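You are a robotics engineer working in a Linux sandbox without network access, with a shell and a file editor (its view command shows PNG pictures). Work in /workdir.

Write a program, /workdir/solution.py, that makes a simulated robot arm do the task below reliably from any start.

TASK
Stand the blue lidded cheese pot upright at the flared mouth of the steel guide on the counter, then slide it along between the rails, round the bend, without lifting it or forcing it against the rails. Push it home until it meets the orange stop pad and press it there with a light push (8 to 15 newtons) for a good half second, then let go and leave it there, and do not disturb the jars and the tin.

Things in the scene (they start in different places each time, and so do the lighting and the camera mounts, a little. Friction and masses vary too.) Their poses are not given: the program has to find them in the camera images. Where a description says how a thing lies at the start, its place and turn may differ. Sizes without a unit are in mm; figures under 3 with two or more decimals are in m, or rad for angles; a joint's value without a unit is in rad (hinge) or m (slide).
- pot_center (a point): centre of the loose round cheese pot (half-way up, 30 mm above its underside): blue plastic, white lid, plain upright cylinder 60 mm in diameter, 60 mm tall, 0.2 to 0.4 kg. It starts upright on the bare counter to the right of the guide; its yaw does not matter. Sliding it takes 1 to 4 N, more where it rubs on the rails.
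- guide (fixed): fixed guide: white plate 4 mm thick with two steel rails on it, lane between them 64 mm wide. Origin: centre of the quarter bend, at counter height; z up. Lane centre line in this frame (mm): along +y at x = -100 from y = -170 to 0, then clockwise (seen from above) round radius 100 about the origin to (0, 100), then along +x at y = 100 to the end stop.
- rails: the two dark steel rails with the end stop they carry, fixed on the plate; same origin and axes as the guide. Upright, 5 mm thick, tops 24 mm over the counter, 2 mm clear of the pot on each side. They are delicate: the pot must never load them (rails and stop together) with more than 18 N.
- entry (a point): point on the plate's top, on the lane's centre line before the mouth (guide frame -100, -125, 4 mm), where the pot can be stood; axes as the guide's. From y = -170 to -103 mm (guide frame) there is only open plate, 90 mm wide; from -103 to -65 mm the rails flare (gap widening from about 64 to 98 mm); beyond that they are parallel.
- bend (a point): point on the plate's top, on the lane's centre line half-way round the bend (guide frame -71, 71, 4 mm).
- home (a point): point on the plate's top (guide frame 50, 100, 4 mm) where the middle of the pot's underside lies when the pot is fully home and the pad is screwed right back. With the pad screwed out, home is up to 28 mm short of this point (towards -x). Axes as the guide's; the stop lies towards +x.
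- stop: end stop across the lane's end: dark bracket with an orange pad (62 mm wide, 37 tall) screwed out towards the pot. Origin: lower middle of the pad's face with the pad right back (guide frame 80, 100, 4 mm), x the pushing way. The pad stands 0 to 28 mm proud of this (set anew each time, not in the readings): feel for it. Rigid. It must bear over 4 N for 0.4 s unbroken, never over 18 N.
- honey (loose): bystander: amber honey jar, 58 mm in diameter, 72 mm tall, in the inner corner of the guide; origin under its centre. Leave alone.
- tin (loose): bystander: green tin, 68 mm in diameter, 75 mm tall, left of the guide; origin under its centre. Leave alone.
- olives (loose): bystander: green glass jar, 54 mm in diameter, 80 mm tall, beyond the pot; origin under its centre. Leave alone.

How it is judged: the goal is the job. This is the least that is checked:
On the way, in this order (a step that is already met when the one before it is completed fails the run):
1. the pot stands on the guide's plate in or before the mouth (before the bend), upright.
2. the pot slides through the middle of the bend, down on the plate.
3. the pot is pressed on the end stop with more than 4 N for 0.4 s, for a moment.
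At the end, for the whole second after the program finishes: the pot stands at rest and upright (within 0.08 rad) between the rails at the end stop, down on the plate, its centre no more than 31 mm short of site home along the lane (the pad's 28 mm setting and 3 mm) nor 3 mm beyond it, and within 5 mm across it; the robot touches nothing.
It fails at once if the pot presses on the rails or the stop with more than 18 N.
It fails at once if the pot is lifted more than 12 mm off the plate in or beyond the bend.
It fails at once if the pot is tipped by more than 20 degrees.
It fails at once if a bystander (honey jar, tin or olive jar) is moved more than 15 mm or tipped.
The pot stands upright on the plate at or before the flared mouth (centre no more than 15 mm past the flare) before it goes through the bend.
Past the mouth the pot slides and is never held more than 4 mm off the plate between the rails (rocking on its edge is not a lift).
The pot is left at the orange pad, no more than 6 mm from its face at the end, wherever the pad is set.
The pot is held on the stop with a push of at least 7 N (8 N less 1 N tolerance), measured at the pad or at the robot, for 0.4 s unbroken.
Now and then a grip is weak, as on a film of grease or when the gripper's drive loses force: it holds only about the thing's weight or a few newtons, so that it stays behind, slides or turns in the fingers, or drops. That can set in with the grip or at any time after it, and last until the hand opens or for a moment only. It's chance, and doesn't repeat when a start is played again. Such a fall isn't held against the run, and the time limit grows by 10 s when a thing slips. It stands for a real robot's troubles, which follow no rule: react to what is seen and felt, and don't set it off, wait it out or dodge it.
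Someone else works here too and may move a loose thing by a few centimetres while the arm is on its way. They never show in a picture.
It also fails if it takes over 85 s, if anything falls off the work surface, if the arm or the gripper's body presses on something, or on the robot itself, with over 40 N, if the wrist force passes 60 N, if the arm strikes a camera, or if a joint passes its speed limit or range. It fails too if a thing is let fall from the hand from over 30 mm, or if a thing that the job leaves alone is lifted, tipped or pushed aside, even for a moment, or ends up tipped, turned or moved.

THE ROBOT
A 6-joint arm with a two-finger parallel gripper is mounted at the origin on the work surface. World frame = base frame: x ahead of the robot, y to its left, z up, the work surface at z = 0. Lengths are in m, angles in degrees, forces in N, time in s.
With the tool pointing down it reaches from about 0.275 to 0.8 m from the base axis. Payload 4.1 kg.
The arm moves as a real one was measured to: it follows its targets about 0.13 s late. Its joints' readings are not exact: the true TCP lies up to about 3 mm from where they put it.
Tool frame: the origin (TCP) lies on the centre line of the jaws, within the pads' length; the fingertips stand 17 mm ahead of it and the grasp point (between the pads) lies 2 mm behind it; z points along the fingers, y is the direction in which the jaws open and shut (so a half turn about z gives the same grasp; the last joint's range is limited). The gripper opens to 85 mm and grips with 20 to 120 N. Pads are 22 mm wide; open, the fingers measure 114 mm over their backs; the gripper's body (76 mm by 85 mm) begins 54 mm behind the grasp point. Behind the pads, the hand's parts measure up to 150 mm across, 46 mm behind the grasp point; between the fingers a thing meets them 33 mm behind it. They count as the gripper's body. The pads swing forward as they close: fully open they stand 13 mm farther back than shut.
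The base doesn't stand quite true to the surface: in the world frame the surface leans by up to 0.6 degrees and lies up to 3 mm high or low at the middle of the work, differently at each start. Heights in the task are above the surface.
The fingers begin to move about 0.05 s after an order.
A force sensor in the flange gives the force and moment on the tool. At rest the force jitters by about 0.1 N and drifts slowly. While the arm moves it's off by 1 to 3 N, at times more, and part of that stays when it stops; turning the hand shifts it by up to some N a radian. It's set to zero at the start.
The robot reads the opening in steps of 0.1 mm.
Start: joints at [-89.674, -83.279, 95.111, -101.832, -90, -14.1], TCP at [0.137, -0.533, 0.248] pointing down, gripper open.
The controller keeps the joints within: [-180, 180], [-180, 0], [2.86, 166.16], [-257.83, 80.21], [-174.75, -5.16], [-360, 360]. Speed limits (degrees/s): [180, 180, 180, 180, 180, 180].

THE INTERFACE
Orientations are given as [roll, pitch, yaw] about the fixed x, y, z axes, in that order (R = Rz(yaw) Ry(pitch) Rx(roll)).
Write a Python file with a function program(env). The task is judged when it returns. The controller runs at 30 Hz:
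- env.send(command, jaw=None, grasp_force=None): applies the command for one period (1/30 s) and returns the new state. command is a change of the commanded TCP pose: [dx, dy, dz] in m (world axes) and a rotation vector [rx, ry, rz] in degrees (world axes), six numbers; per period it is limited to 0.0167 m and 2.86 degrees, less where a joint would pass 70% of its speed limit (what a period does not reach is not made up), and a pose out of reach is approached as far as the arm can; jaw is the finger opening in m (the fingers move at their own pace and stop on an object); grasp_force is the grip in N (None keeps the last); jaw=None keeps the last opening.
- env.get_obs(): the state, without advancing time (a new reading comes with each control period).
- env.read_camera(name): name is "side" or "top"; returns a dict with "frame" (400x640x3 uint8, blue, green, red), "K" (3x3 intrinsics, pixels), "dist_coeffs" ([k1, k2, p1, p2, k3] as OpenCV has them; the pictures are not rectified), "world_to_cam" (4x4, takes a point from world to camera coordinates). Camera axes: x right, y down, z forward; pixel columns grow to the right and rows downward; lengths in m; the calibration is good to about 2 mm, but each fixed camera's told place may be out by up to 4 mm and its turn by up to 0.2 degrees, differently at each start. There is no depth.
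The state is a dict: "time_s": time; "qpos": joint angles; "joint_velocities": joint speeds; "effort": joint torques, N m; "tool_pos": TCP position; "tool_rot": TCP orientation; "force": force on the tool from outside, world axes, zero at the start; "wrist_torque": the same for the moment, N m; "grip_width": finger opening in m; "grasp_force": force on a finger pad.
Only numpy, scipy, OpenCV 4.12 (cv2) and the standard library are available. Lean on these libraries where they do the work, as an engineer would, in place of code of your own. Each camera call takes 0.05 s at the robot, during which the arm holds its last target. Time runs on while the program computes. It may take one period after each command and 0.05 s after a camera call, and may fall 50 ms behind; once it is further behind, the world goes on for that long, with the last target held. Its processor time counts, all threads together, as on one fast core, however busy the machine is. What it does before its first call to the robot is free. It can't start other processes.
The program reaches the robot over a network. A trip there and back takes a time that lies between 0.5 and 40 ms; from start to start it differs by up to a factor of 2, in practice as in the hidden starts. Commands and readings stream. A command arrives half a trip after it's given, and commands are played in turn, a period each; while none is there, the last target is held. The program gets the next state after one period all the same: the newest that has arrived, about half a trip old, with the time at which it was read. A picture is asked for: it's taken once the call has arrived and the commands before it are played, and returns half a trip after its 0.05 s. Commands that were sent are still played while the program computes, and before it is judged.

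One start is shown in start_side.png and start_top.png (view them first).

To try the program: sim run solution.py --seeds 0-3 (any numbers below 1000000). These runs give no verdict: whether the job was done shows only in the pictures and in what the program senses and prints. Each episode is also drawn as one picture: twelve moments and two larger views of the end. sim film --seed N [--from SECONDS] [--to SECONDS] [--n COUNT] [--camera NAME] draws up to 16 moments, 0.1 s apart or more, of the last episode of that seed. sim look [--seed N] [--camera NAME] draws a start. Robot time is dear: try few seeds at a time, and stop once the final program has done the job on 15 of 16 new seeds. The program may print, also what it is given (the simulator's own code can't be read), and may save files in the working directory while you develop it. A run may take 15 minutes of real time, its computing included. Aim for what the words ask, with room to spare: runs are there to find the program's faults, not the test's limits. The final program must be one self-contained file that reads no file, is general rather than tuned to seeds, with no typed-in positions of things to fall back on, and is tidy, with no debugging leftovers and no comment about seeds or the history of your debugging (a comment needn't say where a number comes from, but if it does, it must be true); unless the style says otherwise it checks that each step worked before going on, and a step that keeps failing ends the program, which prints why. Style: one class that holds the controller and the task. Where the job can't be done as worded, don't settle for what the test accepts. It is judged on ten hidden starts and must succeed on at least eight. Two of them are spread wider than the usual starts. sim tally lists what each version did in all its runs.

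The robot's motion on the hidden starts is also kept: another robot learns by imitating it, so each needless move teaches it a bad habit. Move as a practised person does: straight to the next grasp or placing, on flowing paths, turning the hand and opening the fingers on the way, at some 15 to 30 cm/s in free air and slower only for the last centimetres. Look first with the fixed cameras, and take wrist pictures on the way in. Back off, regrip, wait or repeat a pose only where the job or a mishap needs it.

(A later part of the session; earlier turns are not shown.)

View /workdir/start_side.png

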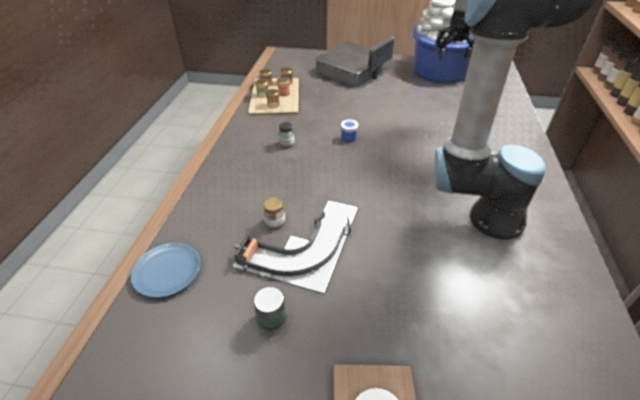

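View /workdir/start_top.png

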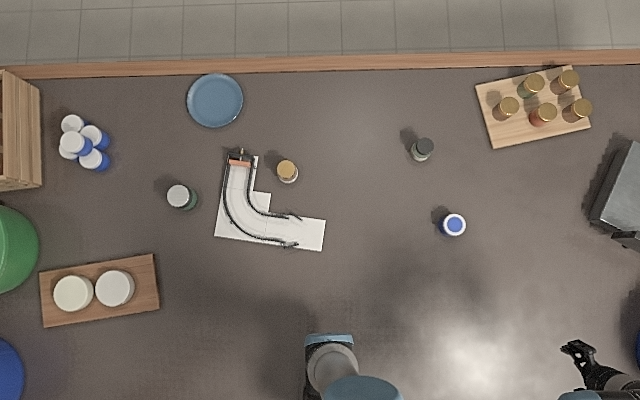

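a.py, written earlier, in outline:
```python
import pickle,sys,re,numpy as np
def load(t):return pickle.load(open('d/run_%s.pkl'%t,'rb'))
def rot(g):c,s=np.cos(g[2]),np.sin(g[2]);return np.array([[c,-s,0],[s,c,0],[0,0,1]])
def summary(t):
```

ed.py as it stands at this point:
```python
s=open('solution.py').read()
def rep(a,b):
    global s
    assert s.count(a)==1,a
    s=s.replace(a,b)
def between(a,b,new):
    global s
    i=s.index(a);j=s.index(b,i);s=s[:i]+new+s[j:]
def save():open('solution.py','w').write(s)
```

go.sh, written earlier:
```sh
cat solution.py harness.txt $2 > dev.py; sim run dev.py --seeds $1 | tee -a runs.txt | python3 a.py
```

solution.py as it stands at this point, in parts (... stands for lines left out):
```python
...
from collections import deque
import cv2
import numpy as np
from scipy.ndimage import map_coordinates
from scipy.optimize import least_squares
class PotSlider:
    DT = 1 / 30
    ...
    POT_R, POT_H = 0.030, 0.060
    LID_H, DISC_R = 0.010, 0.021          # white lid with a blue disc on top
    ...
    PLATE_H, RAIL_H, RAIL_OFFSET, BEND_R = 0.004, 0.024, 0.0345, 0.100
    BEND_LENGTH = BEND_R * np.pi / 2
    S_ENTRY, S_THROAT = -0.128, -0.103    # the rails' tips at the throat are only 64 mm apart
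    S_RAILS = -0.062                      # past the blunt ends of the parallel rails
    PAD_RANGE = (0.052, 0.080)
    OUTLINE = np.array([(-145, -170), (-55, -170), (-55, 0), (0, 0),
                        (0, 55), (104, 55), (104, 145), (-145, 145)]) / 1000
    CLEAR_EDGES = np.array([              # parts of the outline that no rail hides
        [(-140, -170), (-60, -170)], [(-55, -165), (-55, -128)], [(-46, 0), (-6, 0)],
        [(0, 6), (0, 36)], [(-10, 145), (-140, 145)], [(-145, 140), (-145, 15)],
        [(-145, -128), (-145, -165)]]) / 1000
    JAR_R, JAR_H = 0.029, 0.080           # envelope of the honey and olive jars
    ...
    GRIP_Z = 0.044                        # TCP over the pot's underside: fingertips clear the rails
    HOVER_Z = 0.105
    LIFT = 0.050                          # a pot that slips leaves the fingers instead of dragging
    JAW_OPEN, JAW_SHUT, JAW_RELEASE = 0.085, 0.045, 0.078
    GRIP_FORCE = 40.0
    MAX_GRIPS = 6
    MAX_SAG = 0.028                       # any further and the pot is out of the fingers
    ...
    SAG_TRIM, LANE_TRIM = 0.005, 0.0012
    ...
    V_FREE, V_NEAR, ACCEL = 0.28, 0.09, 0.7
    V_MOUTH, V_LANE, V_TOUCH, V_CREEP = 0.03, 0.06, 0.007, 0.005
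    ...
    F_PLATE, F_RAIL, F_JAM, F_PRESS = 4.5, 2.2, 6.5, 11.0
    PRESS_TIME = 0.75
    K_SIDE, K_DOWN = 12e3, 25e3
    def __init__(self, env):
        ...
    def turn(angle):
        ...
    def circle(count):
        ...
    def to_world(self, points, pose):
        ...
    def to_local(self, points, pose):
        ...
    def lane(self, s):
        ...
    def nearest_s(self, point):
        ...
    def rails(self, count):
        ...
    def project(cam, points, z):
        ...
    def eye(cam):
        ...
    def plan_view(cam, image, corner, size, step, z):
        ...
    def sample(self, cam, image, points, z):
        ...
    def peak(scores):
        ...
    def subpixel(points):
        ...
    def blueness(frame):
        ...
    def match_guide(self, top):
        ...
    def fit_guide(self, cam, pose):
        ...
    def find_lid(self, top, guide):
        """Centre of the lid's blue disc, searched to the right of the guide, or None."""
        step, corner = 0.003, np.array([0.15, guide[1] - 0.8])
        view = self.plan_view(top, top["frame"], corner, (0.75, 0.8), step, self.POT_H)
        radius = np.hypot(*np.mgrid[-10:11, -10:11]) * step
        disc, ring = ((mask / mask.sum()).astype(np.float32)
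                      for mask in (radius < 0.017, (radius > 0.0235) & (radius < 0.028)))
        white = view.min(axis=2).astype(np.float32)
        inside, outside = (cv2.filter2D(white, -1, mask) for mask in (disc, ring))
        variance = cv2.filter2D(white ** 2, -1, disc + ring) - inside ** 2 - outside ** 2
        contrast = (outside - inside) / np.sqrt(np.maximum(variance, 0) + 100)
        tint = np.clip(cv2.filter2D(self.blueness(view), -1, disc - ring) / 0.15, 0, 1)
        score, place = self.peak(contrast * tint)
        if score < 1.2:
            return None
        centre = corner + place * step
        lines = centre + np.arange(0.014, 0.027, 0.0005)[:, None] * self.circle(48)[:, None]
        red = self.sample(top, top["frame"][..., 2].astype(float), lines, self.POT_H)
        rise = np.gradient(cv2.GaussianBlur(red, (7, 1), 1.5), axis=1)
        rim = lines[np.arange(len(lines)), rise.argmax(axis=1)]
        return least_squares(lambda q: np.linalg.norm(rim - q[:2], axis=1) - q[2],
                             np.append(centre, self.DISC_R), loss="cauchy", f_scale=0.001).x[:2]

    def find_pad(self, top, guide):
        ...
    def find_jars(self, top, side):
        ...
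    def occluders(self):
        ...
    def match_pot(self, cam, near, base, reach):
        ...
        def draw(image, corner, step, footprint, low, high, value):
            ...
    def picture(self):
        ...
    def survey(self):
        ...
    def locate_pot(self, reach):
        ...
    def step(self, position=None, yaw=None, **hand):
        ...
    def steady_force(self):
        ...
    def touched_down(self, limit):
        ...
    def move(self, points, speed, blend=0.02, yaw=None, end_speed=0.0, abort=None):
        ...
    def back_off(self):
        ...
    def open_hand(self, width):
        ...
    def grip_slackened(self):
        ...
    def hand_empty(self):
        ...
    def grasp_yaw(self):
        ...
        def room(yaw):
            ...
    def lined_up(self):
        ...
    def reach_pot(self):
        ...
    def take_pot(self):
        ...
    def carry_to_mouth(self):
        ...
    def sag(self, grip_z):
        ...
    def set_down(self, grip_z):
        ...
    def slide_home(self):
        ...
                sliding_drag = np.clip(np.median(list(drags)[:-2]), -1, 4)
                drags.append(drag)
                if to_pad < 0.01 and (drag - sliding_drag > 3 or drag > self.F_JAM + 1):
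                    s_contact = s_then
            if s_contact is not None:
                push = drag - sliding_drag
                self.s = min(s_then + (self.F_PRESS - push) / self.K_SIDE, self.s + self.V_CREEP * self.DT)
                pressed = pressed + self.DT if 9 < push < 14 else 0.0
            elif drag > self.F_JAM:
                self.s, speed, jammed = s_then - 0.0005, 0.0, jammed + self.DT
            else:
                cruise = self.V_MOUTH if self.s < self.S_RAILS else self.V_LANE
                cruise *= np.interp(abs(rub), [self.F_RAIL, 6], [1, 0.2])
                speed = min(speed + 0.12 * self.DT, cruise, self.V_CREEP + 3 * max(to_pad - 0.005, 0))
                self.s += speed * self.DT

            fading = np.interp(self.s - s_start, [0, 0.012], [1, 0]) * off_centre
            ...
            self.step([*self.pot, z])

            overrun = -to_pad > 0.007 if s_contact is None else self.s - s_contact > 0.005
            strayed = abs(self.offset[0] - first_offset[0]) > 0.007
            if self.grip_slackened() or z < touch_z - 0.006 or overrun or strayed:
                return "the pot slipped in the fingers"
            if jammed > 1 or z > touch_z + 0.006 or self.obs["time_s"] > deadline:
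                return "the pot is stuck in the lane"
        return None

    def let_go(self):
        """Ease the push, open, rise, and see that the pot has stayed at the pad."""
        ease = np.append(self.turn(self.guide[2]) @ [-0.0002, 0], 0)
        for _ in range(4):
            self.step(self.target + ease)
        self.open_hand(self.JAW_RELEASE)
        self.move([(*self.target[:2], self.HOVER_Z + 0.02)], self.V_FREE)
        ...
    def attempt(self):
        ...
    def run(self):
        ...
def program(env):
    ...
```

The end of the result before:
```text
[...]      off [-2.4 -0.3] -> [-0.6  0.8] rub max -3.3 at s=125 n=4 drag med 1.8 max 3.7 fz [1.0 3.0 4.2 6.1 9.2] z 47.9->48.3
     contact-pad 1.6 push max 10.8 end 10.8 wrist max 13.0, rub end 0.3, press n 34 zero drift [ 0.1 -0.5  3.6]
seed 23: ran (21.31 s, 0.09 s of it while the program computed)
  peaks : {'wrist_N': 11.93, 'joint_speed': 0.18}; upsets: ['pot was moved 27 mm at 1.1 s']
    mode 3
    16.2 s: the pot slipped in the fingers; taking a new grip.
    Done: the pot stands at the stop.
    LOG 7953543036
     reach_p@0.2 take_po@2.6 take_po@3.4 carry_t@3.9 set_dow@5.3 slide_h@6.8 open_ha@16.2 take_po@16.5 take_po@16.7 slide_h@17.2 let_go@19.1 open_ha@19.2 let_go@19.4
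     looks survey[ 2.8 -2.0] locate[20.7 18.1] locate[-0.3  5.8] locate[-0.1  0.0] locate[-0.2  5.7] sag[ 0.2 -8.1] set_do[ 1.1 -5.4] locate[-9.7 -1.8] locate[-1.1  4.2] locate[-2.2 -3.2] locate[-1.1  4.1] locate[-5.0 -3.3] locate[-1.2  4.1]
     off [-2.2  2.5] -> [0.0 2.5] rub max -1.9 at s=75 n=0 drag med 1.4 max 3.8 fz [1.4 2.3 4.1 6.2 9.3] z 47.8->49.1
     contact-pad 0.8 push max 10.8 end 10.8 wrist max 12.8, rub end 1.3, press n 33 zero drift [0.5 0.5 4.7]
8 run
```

```bash
cd /workdir; sed -i 's/if score < 1.2:/if score < 1.6:/' solution.py; python3 a.py 7929921427 14.6 18.6 3; python3 a.py 7923890172 11.7 13.6 2
```

```text
slide_home 14.60 [ 22.7 104.9  47.6] [-3.8  0.0  0.1] [-1.7 -0.4  3.8] w59.3 g25 [-0.3  4.9] drag 1.0 rub 0.4
slide_home 14.70 [ 24.7 104.9  47.6] [-2.8  0.0  0.1] [-1.4  0.2  4.2] w59.5 g23 [-0.3  4.9] drag 2.2 rub -0.2
slide_home 14.80 [ 26.1 104.9  47.6] [-2.0  0.0  0.1] [-0.9 -0.6  3.8] w59.5 g23 [-0.3  4.9] drag 1.0 rub 0.5
slide_home 14.90 [ 27.1 104.9  47.7] [-1.5  0.0  0.0] [-1.2  0.4  5.0] w59.5 g23 [-0.3  4.9] drag 1.2 rub 0.2
slide_home 15.00 [ 27.9 104.9  47.6] [-1.1  0.0  0.1] [-1.1  0.3  3.6] w59.5 g23 [-0.3  4.9] drag 1.1 rub 0.4
slide_home 15.10 [ 28.2 104.9  47.9] [-0.5  0.0 -0.1] [-1.5 -0.2  4.5] w59.1 g44 [-0.3  4.9] drag 4.5 rub -0.3 push 3.2
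slide_home 15.20 [ 28.7 104.9  47.7] [-0.5  0.0  0.1] [-2.1  0.2  5.7] w59.1 g44 [-0.3  4.9] drag 2.2 rub 0.4 push 1.0
slide_home 15.30 [ 29.2 104.9  47.7] [-0.6  0.0  0.1] [-1.1  0.1  4.8] w59.1 g44 [-0.3  4.9] drag 1.5 rub -0.3 push 0.3
slide_home 15.40 [ 29.7 104.9  47.7] [-0.6  0.0  0.1] [-2.1 -0.1  4.4] w59.1 g44 [-0.3  4.9] drag 1.5 rub 0.2 push 0.3
slide_home 15.50 [ 30.2 104.9  47.7] [-0.6  0.0  0.1] [-2.2 -0.6  4.6] w59.1 g44 [-0.3  4.9] drag 1.6 rub 0.6 push 0.4
slide_home 15.60 [ 30.7 104.9  47.7] [-0.6  0.0  0.1] [-1.8 -0.1  4.3] w59.1 g44 [-0.3  4.9] drag 1.6 rub 0.4 push 0.4
slide_home 15.70 [ 31.2 104.9  47.8] [-0.6  0.0  0.1] [-1.8 -0.2  5.1] w59.1 g44 [-0.3  4.9] drag 1.6 rub -0.1 push 0.4
slide_home 15.80 [ 31.7 104.9  47.7] [-0.6  0.0  0.1] [-1.8  0.3  4.7] w59.1 g44 [-0.3  4.9] drag 1.6 rub 0.3 push 0.4
slide_home 15.90 [ 32.2 104.9  47.8] [-0.6  0.0  0.1] [-1.8 -0.0  5.0] w59.1 g44 [-0.3  4.9] drag 2.0 rub -0.4 push 0.8
slide_home 16.00 [ 32.7 104.9  47.7] [-0.6  0.0  0.1] [-1.5 -1.1  4.6] w59.1 g44 [-0.3  4.9] drag 1.9 rub 0.3 push 0.7
open_hand 16.10 [ 32.7 104.9  47.7] [-0.2  0.0  0.0] [-0.5 -0.8  3.6] w63.8 g0 [-0.3  4.9] 
open_hand 16.20 [ 32.7 104.9  47.7] [-0.0 -0.0  0.0] [-0.5 -0.2  3.2] w77.4 g0 [-0.3  4.9] 
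ove:take_pot 16.42 [ 30.8 104.9  47.9] [ 1.8  0.0 -0.2] [-0.0 -0.4  2.3] w85.0 g0 [0.0 4.9] 
take_pot 16.52 [ 30.4 104.9  48.0] [ 0.9  0.0 -0.1] [-0.5 -0.3  2.7] w85.0 g0 [0.0 4.9] 
take_pot 16.62 [ 30.4 104.9  48.0] [ 0.2  0.0 -0.0] [ 0.0 -0.7  2.9] w84.5 g0 [0.0 4.9] 
take_pot 16.72 [ 30.4 104.9  48.0] [0.0 0.0 0.0] [ 0.5 -0.1  2.6] w71.6 g0 [0.0 4.9] 
take_pot 16.82 [ 30.4 104.9  48.0] [0.1 0.1 0.2] [ 0.2 -0.4  4.6] w59.1 g44 [0.0 4.9] 
slide_home 16.92 [ 30.5 104.9  48.0] [0.0 0.1 0.3] [0.3 0.9 5.7] w59.1 g45 [0.0 4.9] drag -0.2 rub -0.4
slide_home 17.02 [ 31.0 104.9  48.1] [-0.4  0.1  0.2] [-1.8  0.5  6.7] w59.1 g45 [0.0 4.9] drag 1.3 rub -0.6
slide_home 17.12 [ 31.5 104.9  48.1] [-0.6  0.0  0.2] [-2.2  0.6  5.5] w59.1 g45 [0.0 4.9] drag 1.5 rub -0.8
slide_home 17.22 [ 32.0 104.9  48.2] [-0.6  0.0  0.2] [-1.9  0.7  5.8] w59.1 g45 [0.0 4.9] drag 1.9 rub -0.3
slide_home 17.32 [ 32.4 104.9  48.2] [-0.6  0.0  0.1] [-6.6 -0.2  9.3] w59.1 g45 [0.0 4.9] drag 4.4 rub -0.2 push 3.1
slide_home 17.42 [ 32.5 104.9  48.4] [-0.6  0.0 -0.0] [-9.1 -0.5  9.5] w59.1 g45 [0.0 4.9] drag 9.3 rub 0.4 push 8.1
slide_home 17.52 [ 32.6 104.9  48.5] [-0.7  0.1 -0.1] [-10.0  -0.8   9.3] w59.1 g45 [0.0 4.9] drag 9.9 rub 0.4 push 8.6
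slide_home 17.62 [ 32.8 104.9  48.6] [-0.8  0.1 -0.2] [-10.3  -0.9   7.8] w59.1 g45 [0.0 4.9] drag 10.5 rub 0.1 push 9.2
slide_home 17.72 [ 32.8 104.9  48.7] [-0.8  0.0 -0.3] [-11.1  -0.5   8.5] w59.1 g45 [0.0 4.9] drag 10.4 rub 0.4 push 9.1
slide_home 17.82 [ 32.9 104.9  48.8] [-0.9  0.1 -0.3] [-11.2  -0.9   7.3] w59.1 g45 [0.0 4.9] drag 11.0 rub 0.6 push 9.8
slide_home 17.92 [ 33.0 104.9  48.9] [-0.9  0.0 -0.4] [-11.2  -0.6   7.3] w59.1 g45 [0.0 4.9] drag 11.1 rub 0.8 push 9.8
slide_home 18.02 [ 33.0 104.9  48.9] [-0.9  0.1 -0.4] [-11.4  -0.7   6.9] w59.1 g45 [0.0 4.9] drag 11.2 rub 0.6 push 9.9
slide_home 18.12 [ 33.1 104.9  49.0] [-0.9  0.1 -0.4] [-11.2  -0.3   6.4] w59.1 g45 [0.0 4.9] drag 11.6 rub 0.8 push 10.3
slide_home 18.22 [ 33.1 104.9  49.0] [-1.0  0.1 -0.5] [-11.6  -0.6   6.3] w59.1 g45 [0.0 4.9] drag 11.3 rub 0.8 push 10.0
slide_home 18.32 [ 33.1 104.9  49.1] [-1.0  0.1 -0.5] [-11.7  -1.0   6.1] w59.1 g45 [0.0 4.9] drag 11.5 rub 0.9 push 10.3
slide_home 18.42 [ 33.2 104.9  49.1] [-1.0  0.1 -0.5] [-11.8  -0.4   5.8] w59.1 g45 [0.0 4.9] drag 11.7 rub 0.5 push 10.4
let_go 18.52 [ 32.8 104.9  49.1] [-0.6  0.1 -0.5] [-11.3  -0.1   5.6] w59.1 g45 [0.0 4.9] 
slide_home 11.70 [-72.4  68.6  49.6] [-3.5 -3.8  0.3] [ 1.5 -6.5  4.6] w62.5 g3 [-1.8 -2.2] drag 3.1 rub 5.9
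slide_home 11.77 [-71.4  69.3  49.6] [-2.1 -2.5  0.4] [ 2.9 -6.3  4.0] w62.5 g3 [-1.7 -2.4] drag 2.9 rub 5.4
open_hand 11.83 [-71.0  69.3  49.6] [-1.0 -1.3  0.3] [ 2.9 -7.0  5.2] w62.5 g3 [-1.6 -2.7] 
open_hand 11.90 [-71.0  69.3  49.6] [-0.4 -0.5  0.2] [-0.4 -0.2  1.2] w67.2 g0 [-1.6 -2.7] 
open_hand 11.97 [-71.0  69.3  49.6] [-0.2 -0.1  0.0] [-0.1 -0.7  1.6] w76.2 g0 [-1.6 -2.7] 
ove:take_pot 12.15 [-71.6  68.4  49.3] [0.6 0.9 0.3] [-0.3 -0.0  1.7] w85.0 g0 [ 0.0 -2.7] 
ove:take_pot 12.22 [-73.3  65.7  48.4] [2.1 3.2 1.1] [ 0.5 -0.5  2.0] w85.0 g0 [ 0.0 -2.7] 
ove:take_pot 12.28 [-74.0  64.5  48.0] [1.9 2.9 1.0] [0.2 0.0 0.9] w85.0 g0 [ 0.0 -2.7] 
take_pot 12.35 [-74.0  64.5  48.0] [0.8 1.4 0.4] [-0.1  0.5  0.9] w85.0 g0 [ 0.0 -2.7] 
take_pot 12.42 [-74.0  64.5  48.0] [0.3 0.5 0.2] [-0.4  0.6  1.1] w85.0 g0 [ 0.0 -2.7] 
take_pot 12.48 [-74.0  64.5  48.0] [0.1 0.2 0.1] [ 0.6 -0.2  0.8] w80.5 g0 [ 0.0 -2.7] 
take_pot 12.55 [-74.0  64.5  48.0] [0.0 0.1 0.0] [0.2 0.1 0.8] w71.6 g0 [ 0.0 -2.7] 
take_pot 12.62 [-74.0  64.5  48.0] [0.0 0.1 0.0] [1.6 0.5 2.6] w62.2 g0 [ 0.0 -2.7] 
take_pot 12.68 [-74.0  64.5  48.0] [0.3 0.1 0.4] [0.0 0.1 5.3] w59.1 g43 [ 0.0 -2.7] 
slide_home 12.75 [-74.0  64.6  48.1] [0.2 0.0 0.2] [-0.0 -0.2  7.6] w59.1 g43 [ 0.0 -2.7] drag 0.3 rub 0.1
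slide_home 12.82 [-73.5  65.1  48.1] [-0.3 -0.4  0.3] [-0.4 -0.8  7.6] w59.1 g43 [ 0.0 -2.7] drag 0.2 rub -0.2
slide_home 12.88 [-72.7  66.0  48.2] [-1.0 -1.1  0.1] [-2.0 -1.8  8.5] w59.1 g44 [ 0.0 -2.7] drag 3.0 rub -0.8
slide_home 12.95 [-71.5  67.2  48.3] [-1.6 -1.9  0.1] [-1.1 -1.7  6.9] w59.1 g43 [ 0.0 -2.7] drag 2.6 rub -0.3
slide_home 13.02 [-69.9  68.8  48.3] [-2.4 -2.5  0.2] [-2.2 -2.8  6.5] w59.1 g43 [ 0.0 -2.7] drag 2.2 rub -0.0
slide_home 13.08 [-67.8  70.7  48.3] [-3.1 -3.2  0.1] [-2.0 -1.9  7.1] w59.1 g43 [ 0.0 -2.7] drag 2.8 rub -0.4
slide_home 13.15 [-65.4  73.0  48.3] [-4.0 -3.8  0.1] [-1.4 -1.4  5.7] w59.1 g43 [ 0.0 -2.7] drag 2.5 rub 0.1
slide_home 13.22 [-62.4  75.4  48.4] [-4.8 -4.3  0.1] [-1.3 -1.9  7.5] w59.1 g43 [ 0.0 -2.7] drag 1.4 rub 1.1
slide_home 13.28 [-59.2  77.9  48.5] [-5.5 -4.5  0.1] [-2.0 -1.5  5.8] w59.1 g43 [ 0.0 -2.7] drag 2.9 rub -0.1
slide_home 13.35 [-55.9  80.2  48.3] [-5.8 -4.4  0.2] [-2.3 -1.2  5.0] w59.1 g43 [ 0.0 -2.7] drag 2.5 rub -0.2
slide_home 13.42 [-52.6  82.3  48.5] [-6.1 -4.2 -0.0] [-2.9 -1.7  6.9] w59.1 g43 [ 0.0 -2.7] drag 3.1 rub -0.7
slide_home 13.48 [-49.1  84.4  48.5] [-6.3 -4.0  0.1] [-1.9 -1.5  4.6] w59.1 g43 [ 0.0 -2.7] drag 2.0 rub 0.9
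slide_home 13.55 [-45.6  86.3  48.5] [-6.4 -3.7  0.1] [-2.1 -2.2  5.5] w59.1 g43 [ 0.0 -2.7] drag 2.2 rub 0.3
```

```bash
cd /workdir; python3 a.py 7929921427 9 15.2 6 | cut -c1-140; python3 a.py 7428420404 2.9 3.9 1; python3 - <<'E'
from a import *;import glob
for f in sorted(glob.glob('d/run_*')):
    L=pickle.load(open(f,'rb'))['log'];g=np.array([l[2]['grasp_force'] for l in L if l[0] in('slide_home','set_down','move:carry_to_mouth')]);w=np.array([l[2]['grip_width'] for l in L if l[0] in('slide_home','set_down','move:carry_to_mouth')])
    if len(g):print(f[6:16],np.percentile(g,[0,5,50,100]),np.percentile(w*1e3,[0,50,100]),end=' | ')
E
```

```text
ove:take_pot 9.10 [-101.5  -68.2   49.8] [-0.3  1.0  0.4] [ 0.7 -0.3  2.4] w85.0 g0 [0.0 3.2] 
take_pot 9.30 [-100.0  -72.5   48.0] [-0.5  1.5  0.6] [0.9 0.2 3.1] w85.0 g0 [0.0 3.2] 
take_pot 9.50 [-100.0  -72.5   48.0] [-0.0  0.1  0.0] [0.1 0.3 2.5] w71.6 g0 [0.0 3.2] 
slide_home 9.70 [-100.0  -72.3   48.1] [ 0.3 -0.1  0.2] [-1.2  0.3  7.9] w59.1 g44 [0.0 3.2] drag -0.8 rub -1.0
slide_home 9.90 [-100.0  -68.7   48.2] [ 0.2 -2.7  0.2] [-0.3 -2.2  6.6] w59.1 g44 [0.0 3.2] drag 2.0 rub 0.1
slide_home 10.10 [-100.0  -62.7   48.2] [ 0.2 -3.9  0.2] [ 0.3 -1.6  4.7] w59.1 g43 [0.0 3.2] drag 2.2 rub 0.2
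slide_home 10.30 [-100.0  -56.3   48.1] [ 0.1 -4.3  0.2] [ 0.0 -2.7  4.8] w59.1 g43 [0.0 3.2] drag 1.6 rub 0.1
slide_home 10.50 [-100.0  -46.0   48.1] [ 0.1 -6.9  0.1] [-0.3 -2.1  5.2] w59.1 g43 [0.0 3.2] drag 1.4 rub 0.3
slide_home 10.70 [-100.0  -34.0   48.1] [ 0.1 -7.6  0.1] [ 0.7 -2.0  3.6] w59.1 g43 [0.0 3.2] drag 2.0 rub 0.0
slide_home 10.90 [-100.0  -22.0   48.1] [ 0.1 -7.6  0.1] [-0.8 -1.2  5.0] w59.1 g43 [0.0 3.2] drag 1.3 rub -1.2
slide_home 11.10 [-100.0  -10.0   48.0] [ 0.1 -7.6  0.1] [ 0.3 -2.7  2.8] w59.1 g43 [0.0 3.2] drag 3.0 rub 0.5
slide_home 11.30 [-100.0    2.0   48.0] [ 0.1 -7.6  0.1] [ 0.6 -1.6  2.7] w59.1 g43 [0.0 3.2] drag 0.5 rub 0.1
slide_home 11.50 [-99.4  14.0  47.9] [-0.4 -7.6  0.2] [-0.1 -1.5  3.1] w59.1 g43 [0.0 3.2] drag 1.1 rub -0.2
slide_home 11.70 [-97.4  25.8  47.8] [-1.2 -7.5  0.1] [ 0.1 -2.2  3.9] w59.1 g43 [0.0 3.2] drag 2.5 rub -0.4
slide_home 11.90 [-94.0  37.3  47.8] [-2.1 -7.3  0.1] [ 0.4 -0.4  5.0] w59.1 g43 [0.0 3.2] drag 2.0 rub 0.9
slide_home 12.10 [-89.3  48.3  47.9] [-3.0 -6.9  0.1] [ 0.0 -0.8  3.9] w59.1 g43 [0.0 3.2] drag 0.7 rub -0.9
slide_home 12.30 [-83.2  58.7  47.8] [-3.8 -6.5  0.1] [-1.0 -1.0  3.4] w59.1 g43 [0.0 3.2] drag 0.6 rub -0.5
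slide_home 12.50 [-76.0  68.2  47.7] [-4.6 -6.0  0.1] [-1.2 -1.8  4.0] w59.1 g43 [0.0 3.2] drag 2.1 rub 0.2
slide_home 12.70 [-67.7  76.9  47.7] [-5.2 -5.4  0.0] [ 0.4 -1.1  2.9] w59.1 g43 [0.0 3.2] drag 1.7 rub 0.6
slide_home 12.90 [-59.4  84.3  47.8] [-4.9 -4.7 -0.0] [-6.1  2.2  7.6] w59.1 g44 [-0.1  3.8] drag 3.6 rub -4.7
slide_home 13.10 [-54.9  87.5  47.8] [-3.3 -2.4  0.0] [-1.2 -1.7  3.7] w59.1 g43 [-0.1  3.8] drag 1.9 rub -0.1
slide_home 13.30 [-46.0  92.7  47.7] [-5.8 -3.3  0.1] [-1.4 -1.3  3.2] w59.1 g43 [-0.1  3.8] drag 1.4 rub 0.2
slide_home 13.50 [-35.7  97.8  47.7] [-6.4 -3.1  0.1] [-0.7 -1.2  3.1] w59.1 g43 [-0.2  4.4] drag 0.5 rub 0.4
slide_home 13.70 [-24.3 101.4  47.7] [-7.1 -2.2  0.0] [-2.2 -0.5  3.9] w59.1 g43 [-0.2  4.4] drag 1.0 rub -0.1
slide_home 13.90 [-12.5 103.6  47.7] [-7.4 -1.2  0.1] [-2.0 -0.1  5.6] w59.1 g43 [-0.2  4.4] drag 1.3 rub -0.3
slide_home 14.10 [ -0.7 104.9  47.7] [-7.4 -0.6  0.1] [-1.9  1.1  4.2] w59.1 g43 [-0.3  4.9] drag 1.5 rub -1.2
slide_home 14.30 [ 11.3 104.9  47.7] [-7.5 -0.0  0.1] [-1.9 -0.3  3.6] w59.1 g43 [-0.3  4.9] drag 1.6 rub -0.1
slide_home 14.50 [ 20.0 104.9  47.7] [-5.0  0.0  0.1] [-2.0  1.2  4.3] w59.1 g43 [-0.3  4.9] drag 1.8 rub -0.2
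slide_home 14.70 [ 24.7 104.9  47.6] [-2.8  0.0  0.1] [-1.4  0.2  4.2] w59.5 g23 [-0.3  4.9] drag 2.2 rub -0.2
slide_home 14.90 [ 27.1 104.9  47.7] [-1.5  0.0  0.0] [-1.2  0.4  5.0] w59.5 g23 [-0.3  4.9] drag 1.2 rub 0.2
slide_home 15.10 [ 28.2 104.9  47.9] [-0.5  0.0 -0.1] [-1.5 -0.2  4.5] w59.1 g44 [-0.3  4.9] drag 4.5 rub -0.3 push 3.2
take_pot 2.92 [-107.6 -401.9   44.0] [-0.1  0.1  0.7] [-0.2 -2.4 -0.2] w85.4 g0 [0.0 0.0] 
take_pot 2.95 [-107.6 -401.9   44.0] [-0.1  0.1  0.4] [-0.1 -2.1  0.2] w84.1 g0 [0.0 0.0] 
take_pot 2.98 [-107.6 -401.9   44.0] [-0.0  0.0  0.2] [ 0.1 -2.6  0.6] w79.9 g0 [0.0 0.0] 
take_pot 3.02 [-107.6 -401.9   44.0] [-0.0  0.0  0.1] [-0.1 -2.2  0.5] w75.5 g0 [0.0 0.0] 
take_pot 3.05 [-107.6 -401.9   44.0] [-0.0  0.0  0.1] [-0.5 -2.4  0.3] w70.9 g0 [0.0 0.0] 
take_pot 3.08 [-107.6 -401.9   44.0] [-0.0  0.0  0.0] [-0.6 -2.2 -0.1] w66.3 g0 [0.0 0.0] 
take_pot 3.12 [-107.6 -401.9   44.0] [-0.0  0.0  0.0] [-0.6 -2.5  0.1] w61.4 g0 [0.0 0.0] 
take_pot 3.15 [-107.6 -401.9   44.0] [ 0.1 -0.2  0.3] [-0.7 -2.0  6.7] w58.9 g43 [0.0 0.0] 
take_pot 3.18 [-107.6 -401.9   44.0] [ 0.2 -0.2  0.4] [-1.4 -2.6  6.6] w58.9 g43 [0.0 0.0] 
take_pot 3.22 [-107.6 -401.9   44.0] [ 0.1 -0.2  0.4] [-1.1 -2.5  6.2] w58.9 g43 [0.0 0.0] 
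rry_to_mouth 3.31 [-107.6 -401.9   45.3] [ 0.1 -0.2 -0.9] [-0.2 -1.0  5.7] w58.9 g43 [0.0 0.0] 
rry_to_mouth 3.34 [-107.6 -401.9   46.9] [ 0.1 -0.2 -2.5] [-0.4 -1.1  1.8] w58.9 g42 [0.0 0.0] 
rry_to_mouth 3.38 [-107.6 -401.9   49.4] [-0.0  0.0 -4.7] [-0.6 -0.0 -0.4] w59.1 g35 [0.0 0.0] 
rry_to_mouth 3.41 [-107.6 -401.9   52.7] [-0.1  0.1 -7.2] [-1.8 -0.4  0.4] w59.6 g11 [0.0 0.0] 
rry_to_mouth 3.44 [-107.6 -401.9   56.8] [-0.2  0.1 -9.6] [-1.3 -1.3  1.0] w59.6 g7 [0.0 0.0] 
rry_to_mouth 3.48 [-107.6 -401.9   61.6] [ -0.2   0.1 -12.2] [-1.5 -0.9  0.1] w59.8 g6 [0.0 0.0] 
rry_to_mouth 3.51 [-107.6 -401.9   67.1] [ -0.2   0.1 -14.8] [-1.2 -0.2  0.6] w59.8 g5 [0.0 0.0] 
rry_to_mouth 3.54 [-107.5 -401.9   72.9] [ -0.1   0.1 -16.8] [-0.2 -1.6  0.9] w59.8 g4 [0.0 0.0] 
rry_to_mouth 3.58 [-107.5 -401.4   77.9] [ -0.1  -0.4 -17.4] [-0.1 -1.2  1.6] w59.8 g3 [0.0 0.0] 
rry_to_mouth 3.61 [-107.5 -400.4   82.0] [ -0.1  -1.5 -16.8] [-1.7 -0.3  2.3] w59.6 g2 [0.0 0.0] 
rry_to_mouth 3.64 [-107.5 -398.7   85.4] [ -0.1  -2.9 -15.2] [-1.0  0.1  1.5] w57.3 g0 [0.0 0.0] 
rry_to_mouth 3.67 [-107.4 -396.6   88.2] [ -0.0  -4.6 -13.4] [-1.1  0.9  1.9] w52.2 g0 [0.0 0.0] 
rry_to_mouth 3.71 [-107.3 -393.9   90.5] [ -0.1  -6.3 -11.4] [ 0.2 -0.1  2.7] w47.2 g0 [0.0 0.0] 
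open_hand 3.74 [-107.3 -393.9   90.5] [ 0.0 -4.9 -7.7] [-0.0 -1.1  2.4] w45.1 g0 [0.0 0.0] 
open_hand 3.77 [-107.3 -393.9   90.5] [ 0.1 -3.3 -4.8] [ 0.3 -0.2  3.2] w46.5 g0 [0.0 0.0] 
open_hand 3.81 [-107.3 -393.9   90.5] [ 0.1 -2.1 -2.8] [-0.7  0.3  2.9] w50.9 g0 [0.0 0.0] 
open_hand 3.84 [-107.3 -393.9   90.5] [ 0.1 -1.3 -1.6] [-1.2 -0.8  2.7] w55.8 g0 [0.0 0.0] 
open_hand 3.88 [-107.3 -393.9   90.5] [ 0.1 -0.8 -0.8] [-0.7 -0.2  2.9] w60.7 g0 [0.0 0.0] 
7307569094 [43.7 43.7 44.3 44.7] [58.9 58.9 58.9] | 7308075741 [43.4 43.4 44.0 44.9] [59.1 59.1 59.1] | 7308374016 [43.7 43.7 44.1 45.0] [58.9 58.9 58.9] | 7308619039 [20.4 44.0 48.9 51.6] [58.5 58.5 59.3] | 7421586712 [43.4 43.4 44.1 44.5] [58.9 58.9 58.9] | 7423853786 [44.0 44.0 44.4 44.9] [59.1 59.1 59.1] | 7423957406 [44.0 44.0 44.4 45.0] [59.1 59.1 59.1] | 7428420404 [ 0.0 43.4 44.0 44.6] [47.2 58.8 59.8] | 7453872228 [43.5 43.7 44.2 44.8] [58.9 59.1 59.1] | 7454485583 [44.0 44.0 44.3 45.0] [58.9 58.9 58.9] | 7458267682 [44.2 44.2 44.7 45.7] [58.9 58.9 58.9] | 7474613687 [44.0 44.0 44.6 45.5] [59.1 59.1 59.1] | 7477997306 [43.8 43.8 44.2 44.9] [59.1 59.1 59.1] | 7480013148 [43.6 43.7 44.1 44.6] [58.9 58.9 58.9] | 7482764740 [43.9 43.9 44.5 45.2] [58.8 58.8 58.8] | 7922458533 [ 0.0  0.0 44.4 44.9] [58.9 58.9 62.5] | 7923879938 [ 0.0  0.0 44.1 44.8] [59.1 59.1 62.5] | 7923890172 [ 0.0 43.2 43.4 44.8] [58.9 58.9 62.5] | 7929921427 [ 0.0 23.3 43.6 49.2] [58.9 59.1 62.5] | 7944517855 [ 0.0 42.3 43.9 44.9] [59.1 59.1 62.5] | 7945984832 [ 0.0 43.9 43.9 44.6] [58.9 58.9 62.5] | 7947013827 [ 0.0  0.0 44.0 44.9] [59.1 59.1 62.5] | 7953543036 [ 0.0  0.0 43.1 44.8] [59.1 59.1 62.5] |
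```

```bash
cd /workdir; python3 - <<'E'
from ed import *
rep("""                pressed = pressed + self.DT if 9 < push < 14 else 0.0
""","""                pressed = pressed + self.DT if 9 < push < 14 else 0.0
                if push < 1.5:          # only a jolt, not the pad
                    s_contact = None
""")
rep("""                return "the pot is stuck in the lane"
        return None
""","""                return "the pot is stuck in the lane"
        print(f"Pressed on the pad with {push:.1f} N for {pressed:.2f} s.")
        return None
""")
save()
E
sh go.sh 24-39 | grep -v looks
```

```text
seed 24: ran (19.39 s, 0.1 s of it while the program computed)
  peaks : {'wrist_N': 12.37, 'joint_speed': 0.18}; upsets: ['pot was moved 35 mm at 1.7 s']
    Pressed on the pad with 10.8 N for 0.77 s.
    Done: the pot stands at the stop.
    LOG 8023260973
     reach_p@0.2 take_po@3.2 take_po@4.0 carry_t@4.5 set_dow@6.0 slide_h@7.8 let_go@17.1 open_ha@17.3 let_go@17.4
     off [-2.1 -0.7] -> [-2.1 -0.7] rub max -2.2 at s=-127 n=0 drag med 2.2 max 4.4 fz [ 2.4  4.6  5.9  7.4 10.2] z 49.2->52.9
     contact-pad 1.0 push max 10.8 end 10.8 wrist max 12.8, rub end 0.7, press n 33 zero drift [-0.6  0.9  3.1]
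seed 25: ran (20.87 s, 0.1 s of it while the program computed)
  peaks : {'wrist_N': 10.81, 'joint_speed': 0.22}
    16.3 s: the pot slipped in the fingers; taking a new grip.
    Pressed on the pad with 10.6 N for 0.77 s.
    Done: the pot stands at the stop.
    LOG 8030482287
     reach_p@0.2 take_po@2.6 take_po@3.4 carry_t@3.8 set_dow@5.3 slide_h@6.6 open_ha@16.4 take_po@16.7 take_po@16.9 slide_h@17.3 let_go@18.6 open_ha@18.7 let_go@18.9
     off [-1.5  2.7] -> [0.0 2.7] rub max 2.0 at s=-113 n=0 drag med 1.9 max 3.4 fz [-0.0  2.4  3.8  5.9 11.0] z 48.6->49.2
     contact-pad 0.5 push max 10.8 end 10.6 wrist max 10.8, rub end 0.4, press n 38 zero drift [-0.8 -0.7  3.5]
seed 26: ran (17.67 s, 0.09 s of it while the program computed)
  peaks : {'wrist_N': 12.46, 'joint_speed': 0.18}
    Pressed on the pad with 10.4 N for 0.77 s.
    Done: the pot stands at the stop.
    LOG 8023254800
     reach_p@0.2 take_po@2.3 take_po@3.1 carry_t@3.6 set_dow@4.9 slide_h@6.4 let_go@15.4 open_ha@15.5 let_go@15.7
     off [-0.2  0.3] -> [-0.2  0.3] rub max -1.6 at s=-128 n=0 drag med 1.8 max 3.9 fz [2.0 3.1 4.1 6.0 9.8] z 48.0->47.8
     contact-pad 0.0 push max 10.6 end 10.4 wrist max 12.1, rub end 0.8, press n 29 zero drift [ 0.3 -0.5  4.9]
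seed 27: ran (18.13 s, 0.09 s of it while the program computed)
  peaks : {'wrist_N': 11.76, 'joint_speed': 0.17}; upsets: ['pot was moved 32 mm at 1.3 s']
    Pressed on the pad with 10.8 N for 0.77 s.
    Done: the pot stands at the stop.
    LOG 8022463146
     reach_p@0.2 take_po@2.9 take_po@3.7 carry_t@4.2 set_dow@5.5 slide_h@6.7 let_go@15.9 open_ha@16.0 let_go@16.2
     off [-1.9  0.9] -> [-2.0  1.5] rub max -2.8 at s=113 n=1 drag med 1.6 max 3.1 fz [ 2.7  4.5  5.6  7.2 10.0] z 49.1->52.2
     contact-pad 0.8 push max 10.8 end 10.8 wrist max 11.6, rub end 0.5, press n 30 zero drift [-1.0  1.7  3.7]
seed 28: ran (18.63 s, 0.11 s of it while the program computed)
  peaks : {'wrist_N': 12.68, 'joint_speed': 0.16}
    Pressed on the pad with 10.4 N for 0.77 s.
    Done: the pot stands at the stop.
    LOG 8041392872
     reach_p@0.2 take_po@2.6 take_po@3.4 carry_t@3.9 set_dow@5.6 slide_h@7.1 let_go@16.4 open_ha@16.5 let_go@16.7
     off [-1.2  0.4] -> [-1.2  0.4] rub max 1.8 at s=207 n=0 drag med 2.0 max 4.6 fz [2.5 4.2 5.2 6.9 9.7] z 48.0->50.3
     contact-pad -0.6 push max 10.6 end 10.4 wrist max 12.7, rub end 1.1, press n 30 zero drift [0.4 0.7 1.5]
seed 29: ran (20.17 s, 0.09 s of it while the program computed)
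  peaks : {'wrist_N': 13.5, 'joint_speed': 0.2}
    Pressed on the pad with 10.1 N for 0.77 s.
    Done: the pot stands at the stop.
    LOG 8045672669
     reach_p@0.2 take_po@2.7 take_po@3.5 carry_t@3.9 set_dow@6.0 slide_h@8.1 let_go@17.9 open_ha@18.0 let_go@18.2
     off [-1.3 -0.5] -> [-1.3 -0.5] rub max -2.0 at s=-127 n=0 drag med 1.2 max 3.6 fz [0.9 2.3 3.9 6.3 9.7] z 44.8->43.9
     contact-pad 2.0 push max 10.6 end 10.1 wrist max 12.3, rub end 1.7, press n 34 zero drift [ 0.3 -0.1  2.4]
seed 30: ran (18.71 s, 0.09 s of it while the program computed)
  peaks : {'wrist_N': 12.83, 'joint_speed': 0.18}
    Pressed on the pad with 10.5 N for 0.77 s.
    Done: the pot stands at the stop.
    LOG 8042780512
     reach_p@0.2 take_po@2.4 take_po@3.2 carry_t@3.7 set_dow@5.0 slide_h@6.5 let_go@16.4 open_ha@16.6 let_go@16.7
     off [-1.7  0.1] -> [-2.8  3.4] rub max -6.1 at s=74 n=12 drag med 1.5 max 4.5 fz [ 0.3  2.8  4.6  6.9 12.8] z 47.3->47.8
     contact-pad 1.9 push max 10.7 end 10.5 wrist max 12.0, rub end 0.9, press n 34 zero drift [0.2 0.4 2.7]
seed 31: ran (17.74 s, 0.09 s of it while the program computed)
  peaks : {'wrist_N': 12.94, 'joint_speed': 0.19}; upsets: ['pot was moved 18 mm at 1.3 s']
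    Pressed on the pad with 10.7 N for 0.77 s.
    Done: the pot stands at the stop.
    LOG 8048977144
     reach_p@0.2 take_po@2.5 take_po@3.3 carry_t@3.8 set_dow@5.4 slide_h@6.7 let_go@15.5 open_ha@15.6 let_go@15.8
     off [-2.6  1.2] -> [-3.0  1.8] rub max -4.3 at s=60 n=3 drag med 2.4 max 5.0 fz [ 2.5  4.2  5.7  7.6 10.7] z 48.7->51.7
     contact-pad -4.1 push max 11.2 end 10.7 wrist max 13.4, rub end -0.0, press n 40 zero drift [-1.2  0.3  2.4]
seed 32: ran (19.07 s, 0.09 s of it while the program computed)
  peaks : {'wrist_N': 12.45, 'joint_speed': 0.19}
    Pressed on the pad with 10.6 N for 0.77 s.
    Done: the pot stands at the stop.
    LOG 8061558838
     reach_p@0.2 take_po@2.2 take_po@3.0 carry_t@3.5 set_dow@6.0 slide_h@7.8 let_go@16.8 open_ha@16.9 let_go@17.1
     off [-2.4 -2.1] -> [-2.4 -2.1] rub max 2.0 at s=-34 n=0 drag med 1.2 max 2.6 fz [3.1 4.0 5.0 6.8 9.2] z 48.0->49.8
     contact-pad -0.6 push max 10.6 end 10.6 wrist max 11.7, rub end 0.6, press n 33 zero drift [-0.2 -1.1  4.1]
seed 33: ran (19.1 s, 0.09 s of it while the program computed)
  peaks : {'wrist_N': 12.22, 'joint_speed': 0.16}; upsets: ['pot was moved 18 mm at 1.4 s']
    Pressed on the pad with 10.6 N for 0.77 s.
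    Done: the pot stands at the stop.
    LOG 8064908774
     reach_p@0.2 take_po@2.6 take_po@3.4 carry_t@3.8 set_dow@6.0 slide_h@7.5 let_go@16.8 open_ha@16.9 let_go@17.1
     off [-1.6  0.7] -> [-1.6  0.7] rub max 2.0 at s=-11 n=0 drag med 1.4 max 3.7 fz [2.0 2.9 4.0 6.1 9.3] z 47.3->46.7
     contact-pad 0.3 push max 10.6 end 10.6 wrist max 12.4, rub end 0.6, press n 33 zero drift [0.6 0.2 2.7]
seed 34: ran (19.52 s, 0.09 s of it while the program computed)
  peaks : {'wrist_N': 12.55, 'joint_speed': 0.22}
    Pressed on the pad with 10.4 N for 0.77 s.
    Done: the pot stands at the stop.
    LOG 8064920700
     reach_p@0.2 take_po@2.5 take_po@3.3 carry_t@3.7 set_dow@6.1 slide_h@7.6 let_go@17.3 open_ha@17.4 let_go@17.6
     off [-3.7  0.6] -> [-3.7  1.1] rub max -2.5 at s=163 n=1 drag med 1.8 max 4.1 fz [ 2.4  3.8  4.9  6.1 10.2] z 49.0->50.2
     contact-pad 1.8 push max 10.5 end 10.4 wrist max 12.0, rub end 1.3, press n 34 zero drift [1.2 0.3 1.9]
seed 35: ran (18.33 s, 0.09 s of it while the program computed)
  peaks : {'wrist_N': 13.0, 'joint_speed': 0.19}; upsets: ['pot was moved 22 mm at 1.1 s']
    Pressed on the pad with 10.3 N for 0.77 s.
    Done: the pot stands at the stop.
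    LOG 8069539260
     reach_p@0.2 take_po@2.7 take_po@3.5 carry_t@3.9 set_dow@5.7 slide_h@6.9 let_go@16.1 open_ha@16.2 let_go@16.4
     off [-2.8 -0.6] -> [-2.8 -0.6] rub max -2.1 at s=85 n=0 drag med 2.0 max 3.5 fz [ 2.2  4.2  5.2  6.5 10.2] z 49.3->51.3
     contact-pad -1.5 push max 10.5 end 10.3 wrist max 12.6, rub end 1.2, press n 35 zero drift [-0.6  0.4  1.5]
seed 36: ran (18.05 s, 0.09 s of it while the program computed)
  peaks : {'wrist_N': 12.32, 'joint_speed': 0.17}
    Pressed on the pad with 10.3 N for 0.77 s.
    Done: the pot stands at the stop.
    LOG 8081963137
     reach_p@0.2 take_po@2.2 take_po@3.0 carry_t@3.5 set_dow@5.2 slide_h@6.6 let_go@15.8 open_ha@15.9 let_go@16.1
     off [-1.2  3.2] -> [-1.5  3.7] rub max -2.3 at s=75 n=1 drag med 1.9 max 3.9 fz [1.4 3.0 4.1 6.1 9.2] z 47.5->47.2
     contact-pad -0.1 push max 10.7 end 10.3 wrist max 12.5, rub end 0.9, press n 30 zero drift [-0.4  0.4  2.2]
seed 37: ran (19.05 s, 0.09 s of it while the program computed)
  peaks : {'wrist_N': 12.66, 'joint_speed': 0.23}
    Pressed on the pad with 10.6 N for 0.77 s.
    Done: the pot stands at the stop.
    LOG 8085166197
     reach_p@0.2 take_po@2.1 take_po@2.9 carry_t@3.3 set_dow@5.0 slide_h@7.2 let_go@16.8 open_ha@16.9 let_go@17.1
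     off [-1.4  1.9] -> [-1.4  1.9] rub max 1.7 at s=-107 n=0 drag med 1.1 max 3.4 fz [ 0.7  2.3  3.5  5.9 10.3] z 46.1->44.7
     contact-pad 0.4 push max 10.9 end 10.6 wrist max 12.5, rub end 0.7, press n 35 zero drift [0.4 1.1 2.9]
seed 38: ran (18.84 s, 0.09 s of it while the program computed)
  peaks : {'wrist_N': 12.5, 'joint_speed': 0.17}; upsets: ['pot was moved 34 mm at 1.2 s']
    Pressed on the pad with 10.6 N for 0.77 s.
    Done: the pot stands at the stop.
    LOG 8084260691
     reach_p@0.2 take_po@2.9 take_po@3.7 carry_t@4.1 set_dow@5.6 slide_h@7.2 let_go@16.6 open_ha@16.7 let_go@16.9
     off [-1.1  2.1] -> [-1.1  2.1] rub max 1.6 at s=55 n=0 drag med 1.6 max 3.7 fz [ 1.4  2.8  4.1  6.5 11.0] z 46.7->46.5
     contact-pad -0.0 push max 11.0 end 10.6 wrist max 12.7, rub end 0.3, press n 39 zero drift [-0.0 -0.8  3.9]
seed 39: ran (19.07 s, 0.08 s of it while the program computed)
  peaks : {'wrist_N': 12.68, 'joint_speed': 0.25}
    Pressed on the pad with 10.9 N for 0.77 s.
    Done: the pot stands at the stop.
    LOG 8088641921
     reach_p@0.2 take_po@2.8 take_po@3.6 carry_t@4.0 set_dow@5.8 slide_h@7.3 let_go@16.8 open_ha@16.9 let_go@17.1
     off [-1.5  0.9] -> [-2.3  2.7] rub max -3.4 at s=51 n=5 drag med 2.2 max 5.4 fz [ 2.3  4.5  5.9  7.5 11.7] z 48.2->51.8
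     contact-pad 1.1 push max 10.9 end 10.9 wrist max 12.9, rub end -0.0, press n 34 zero drift [-0.3 -0.6  1.6]
16 run
```

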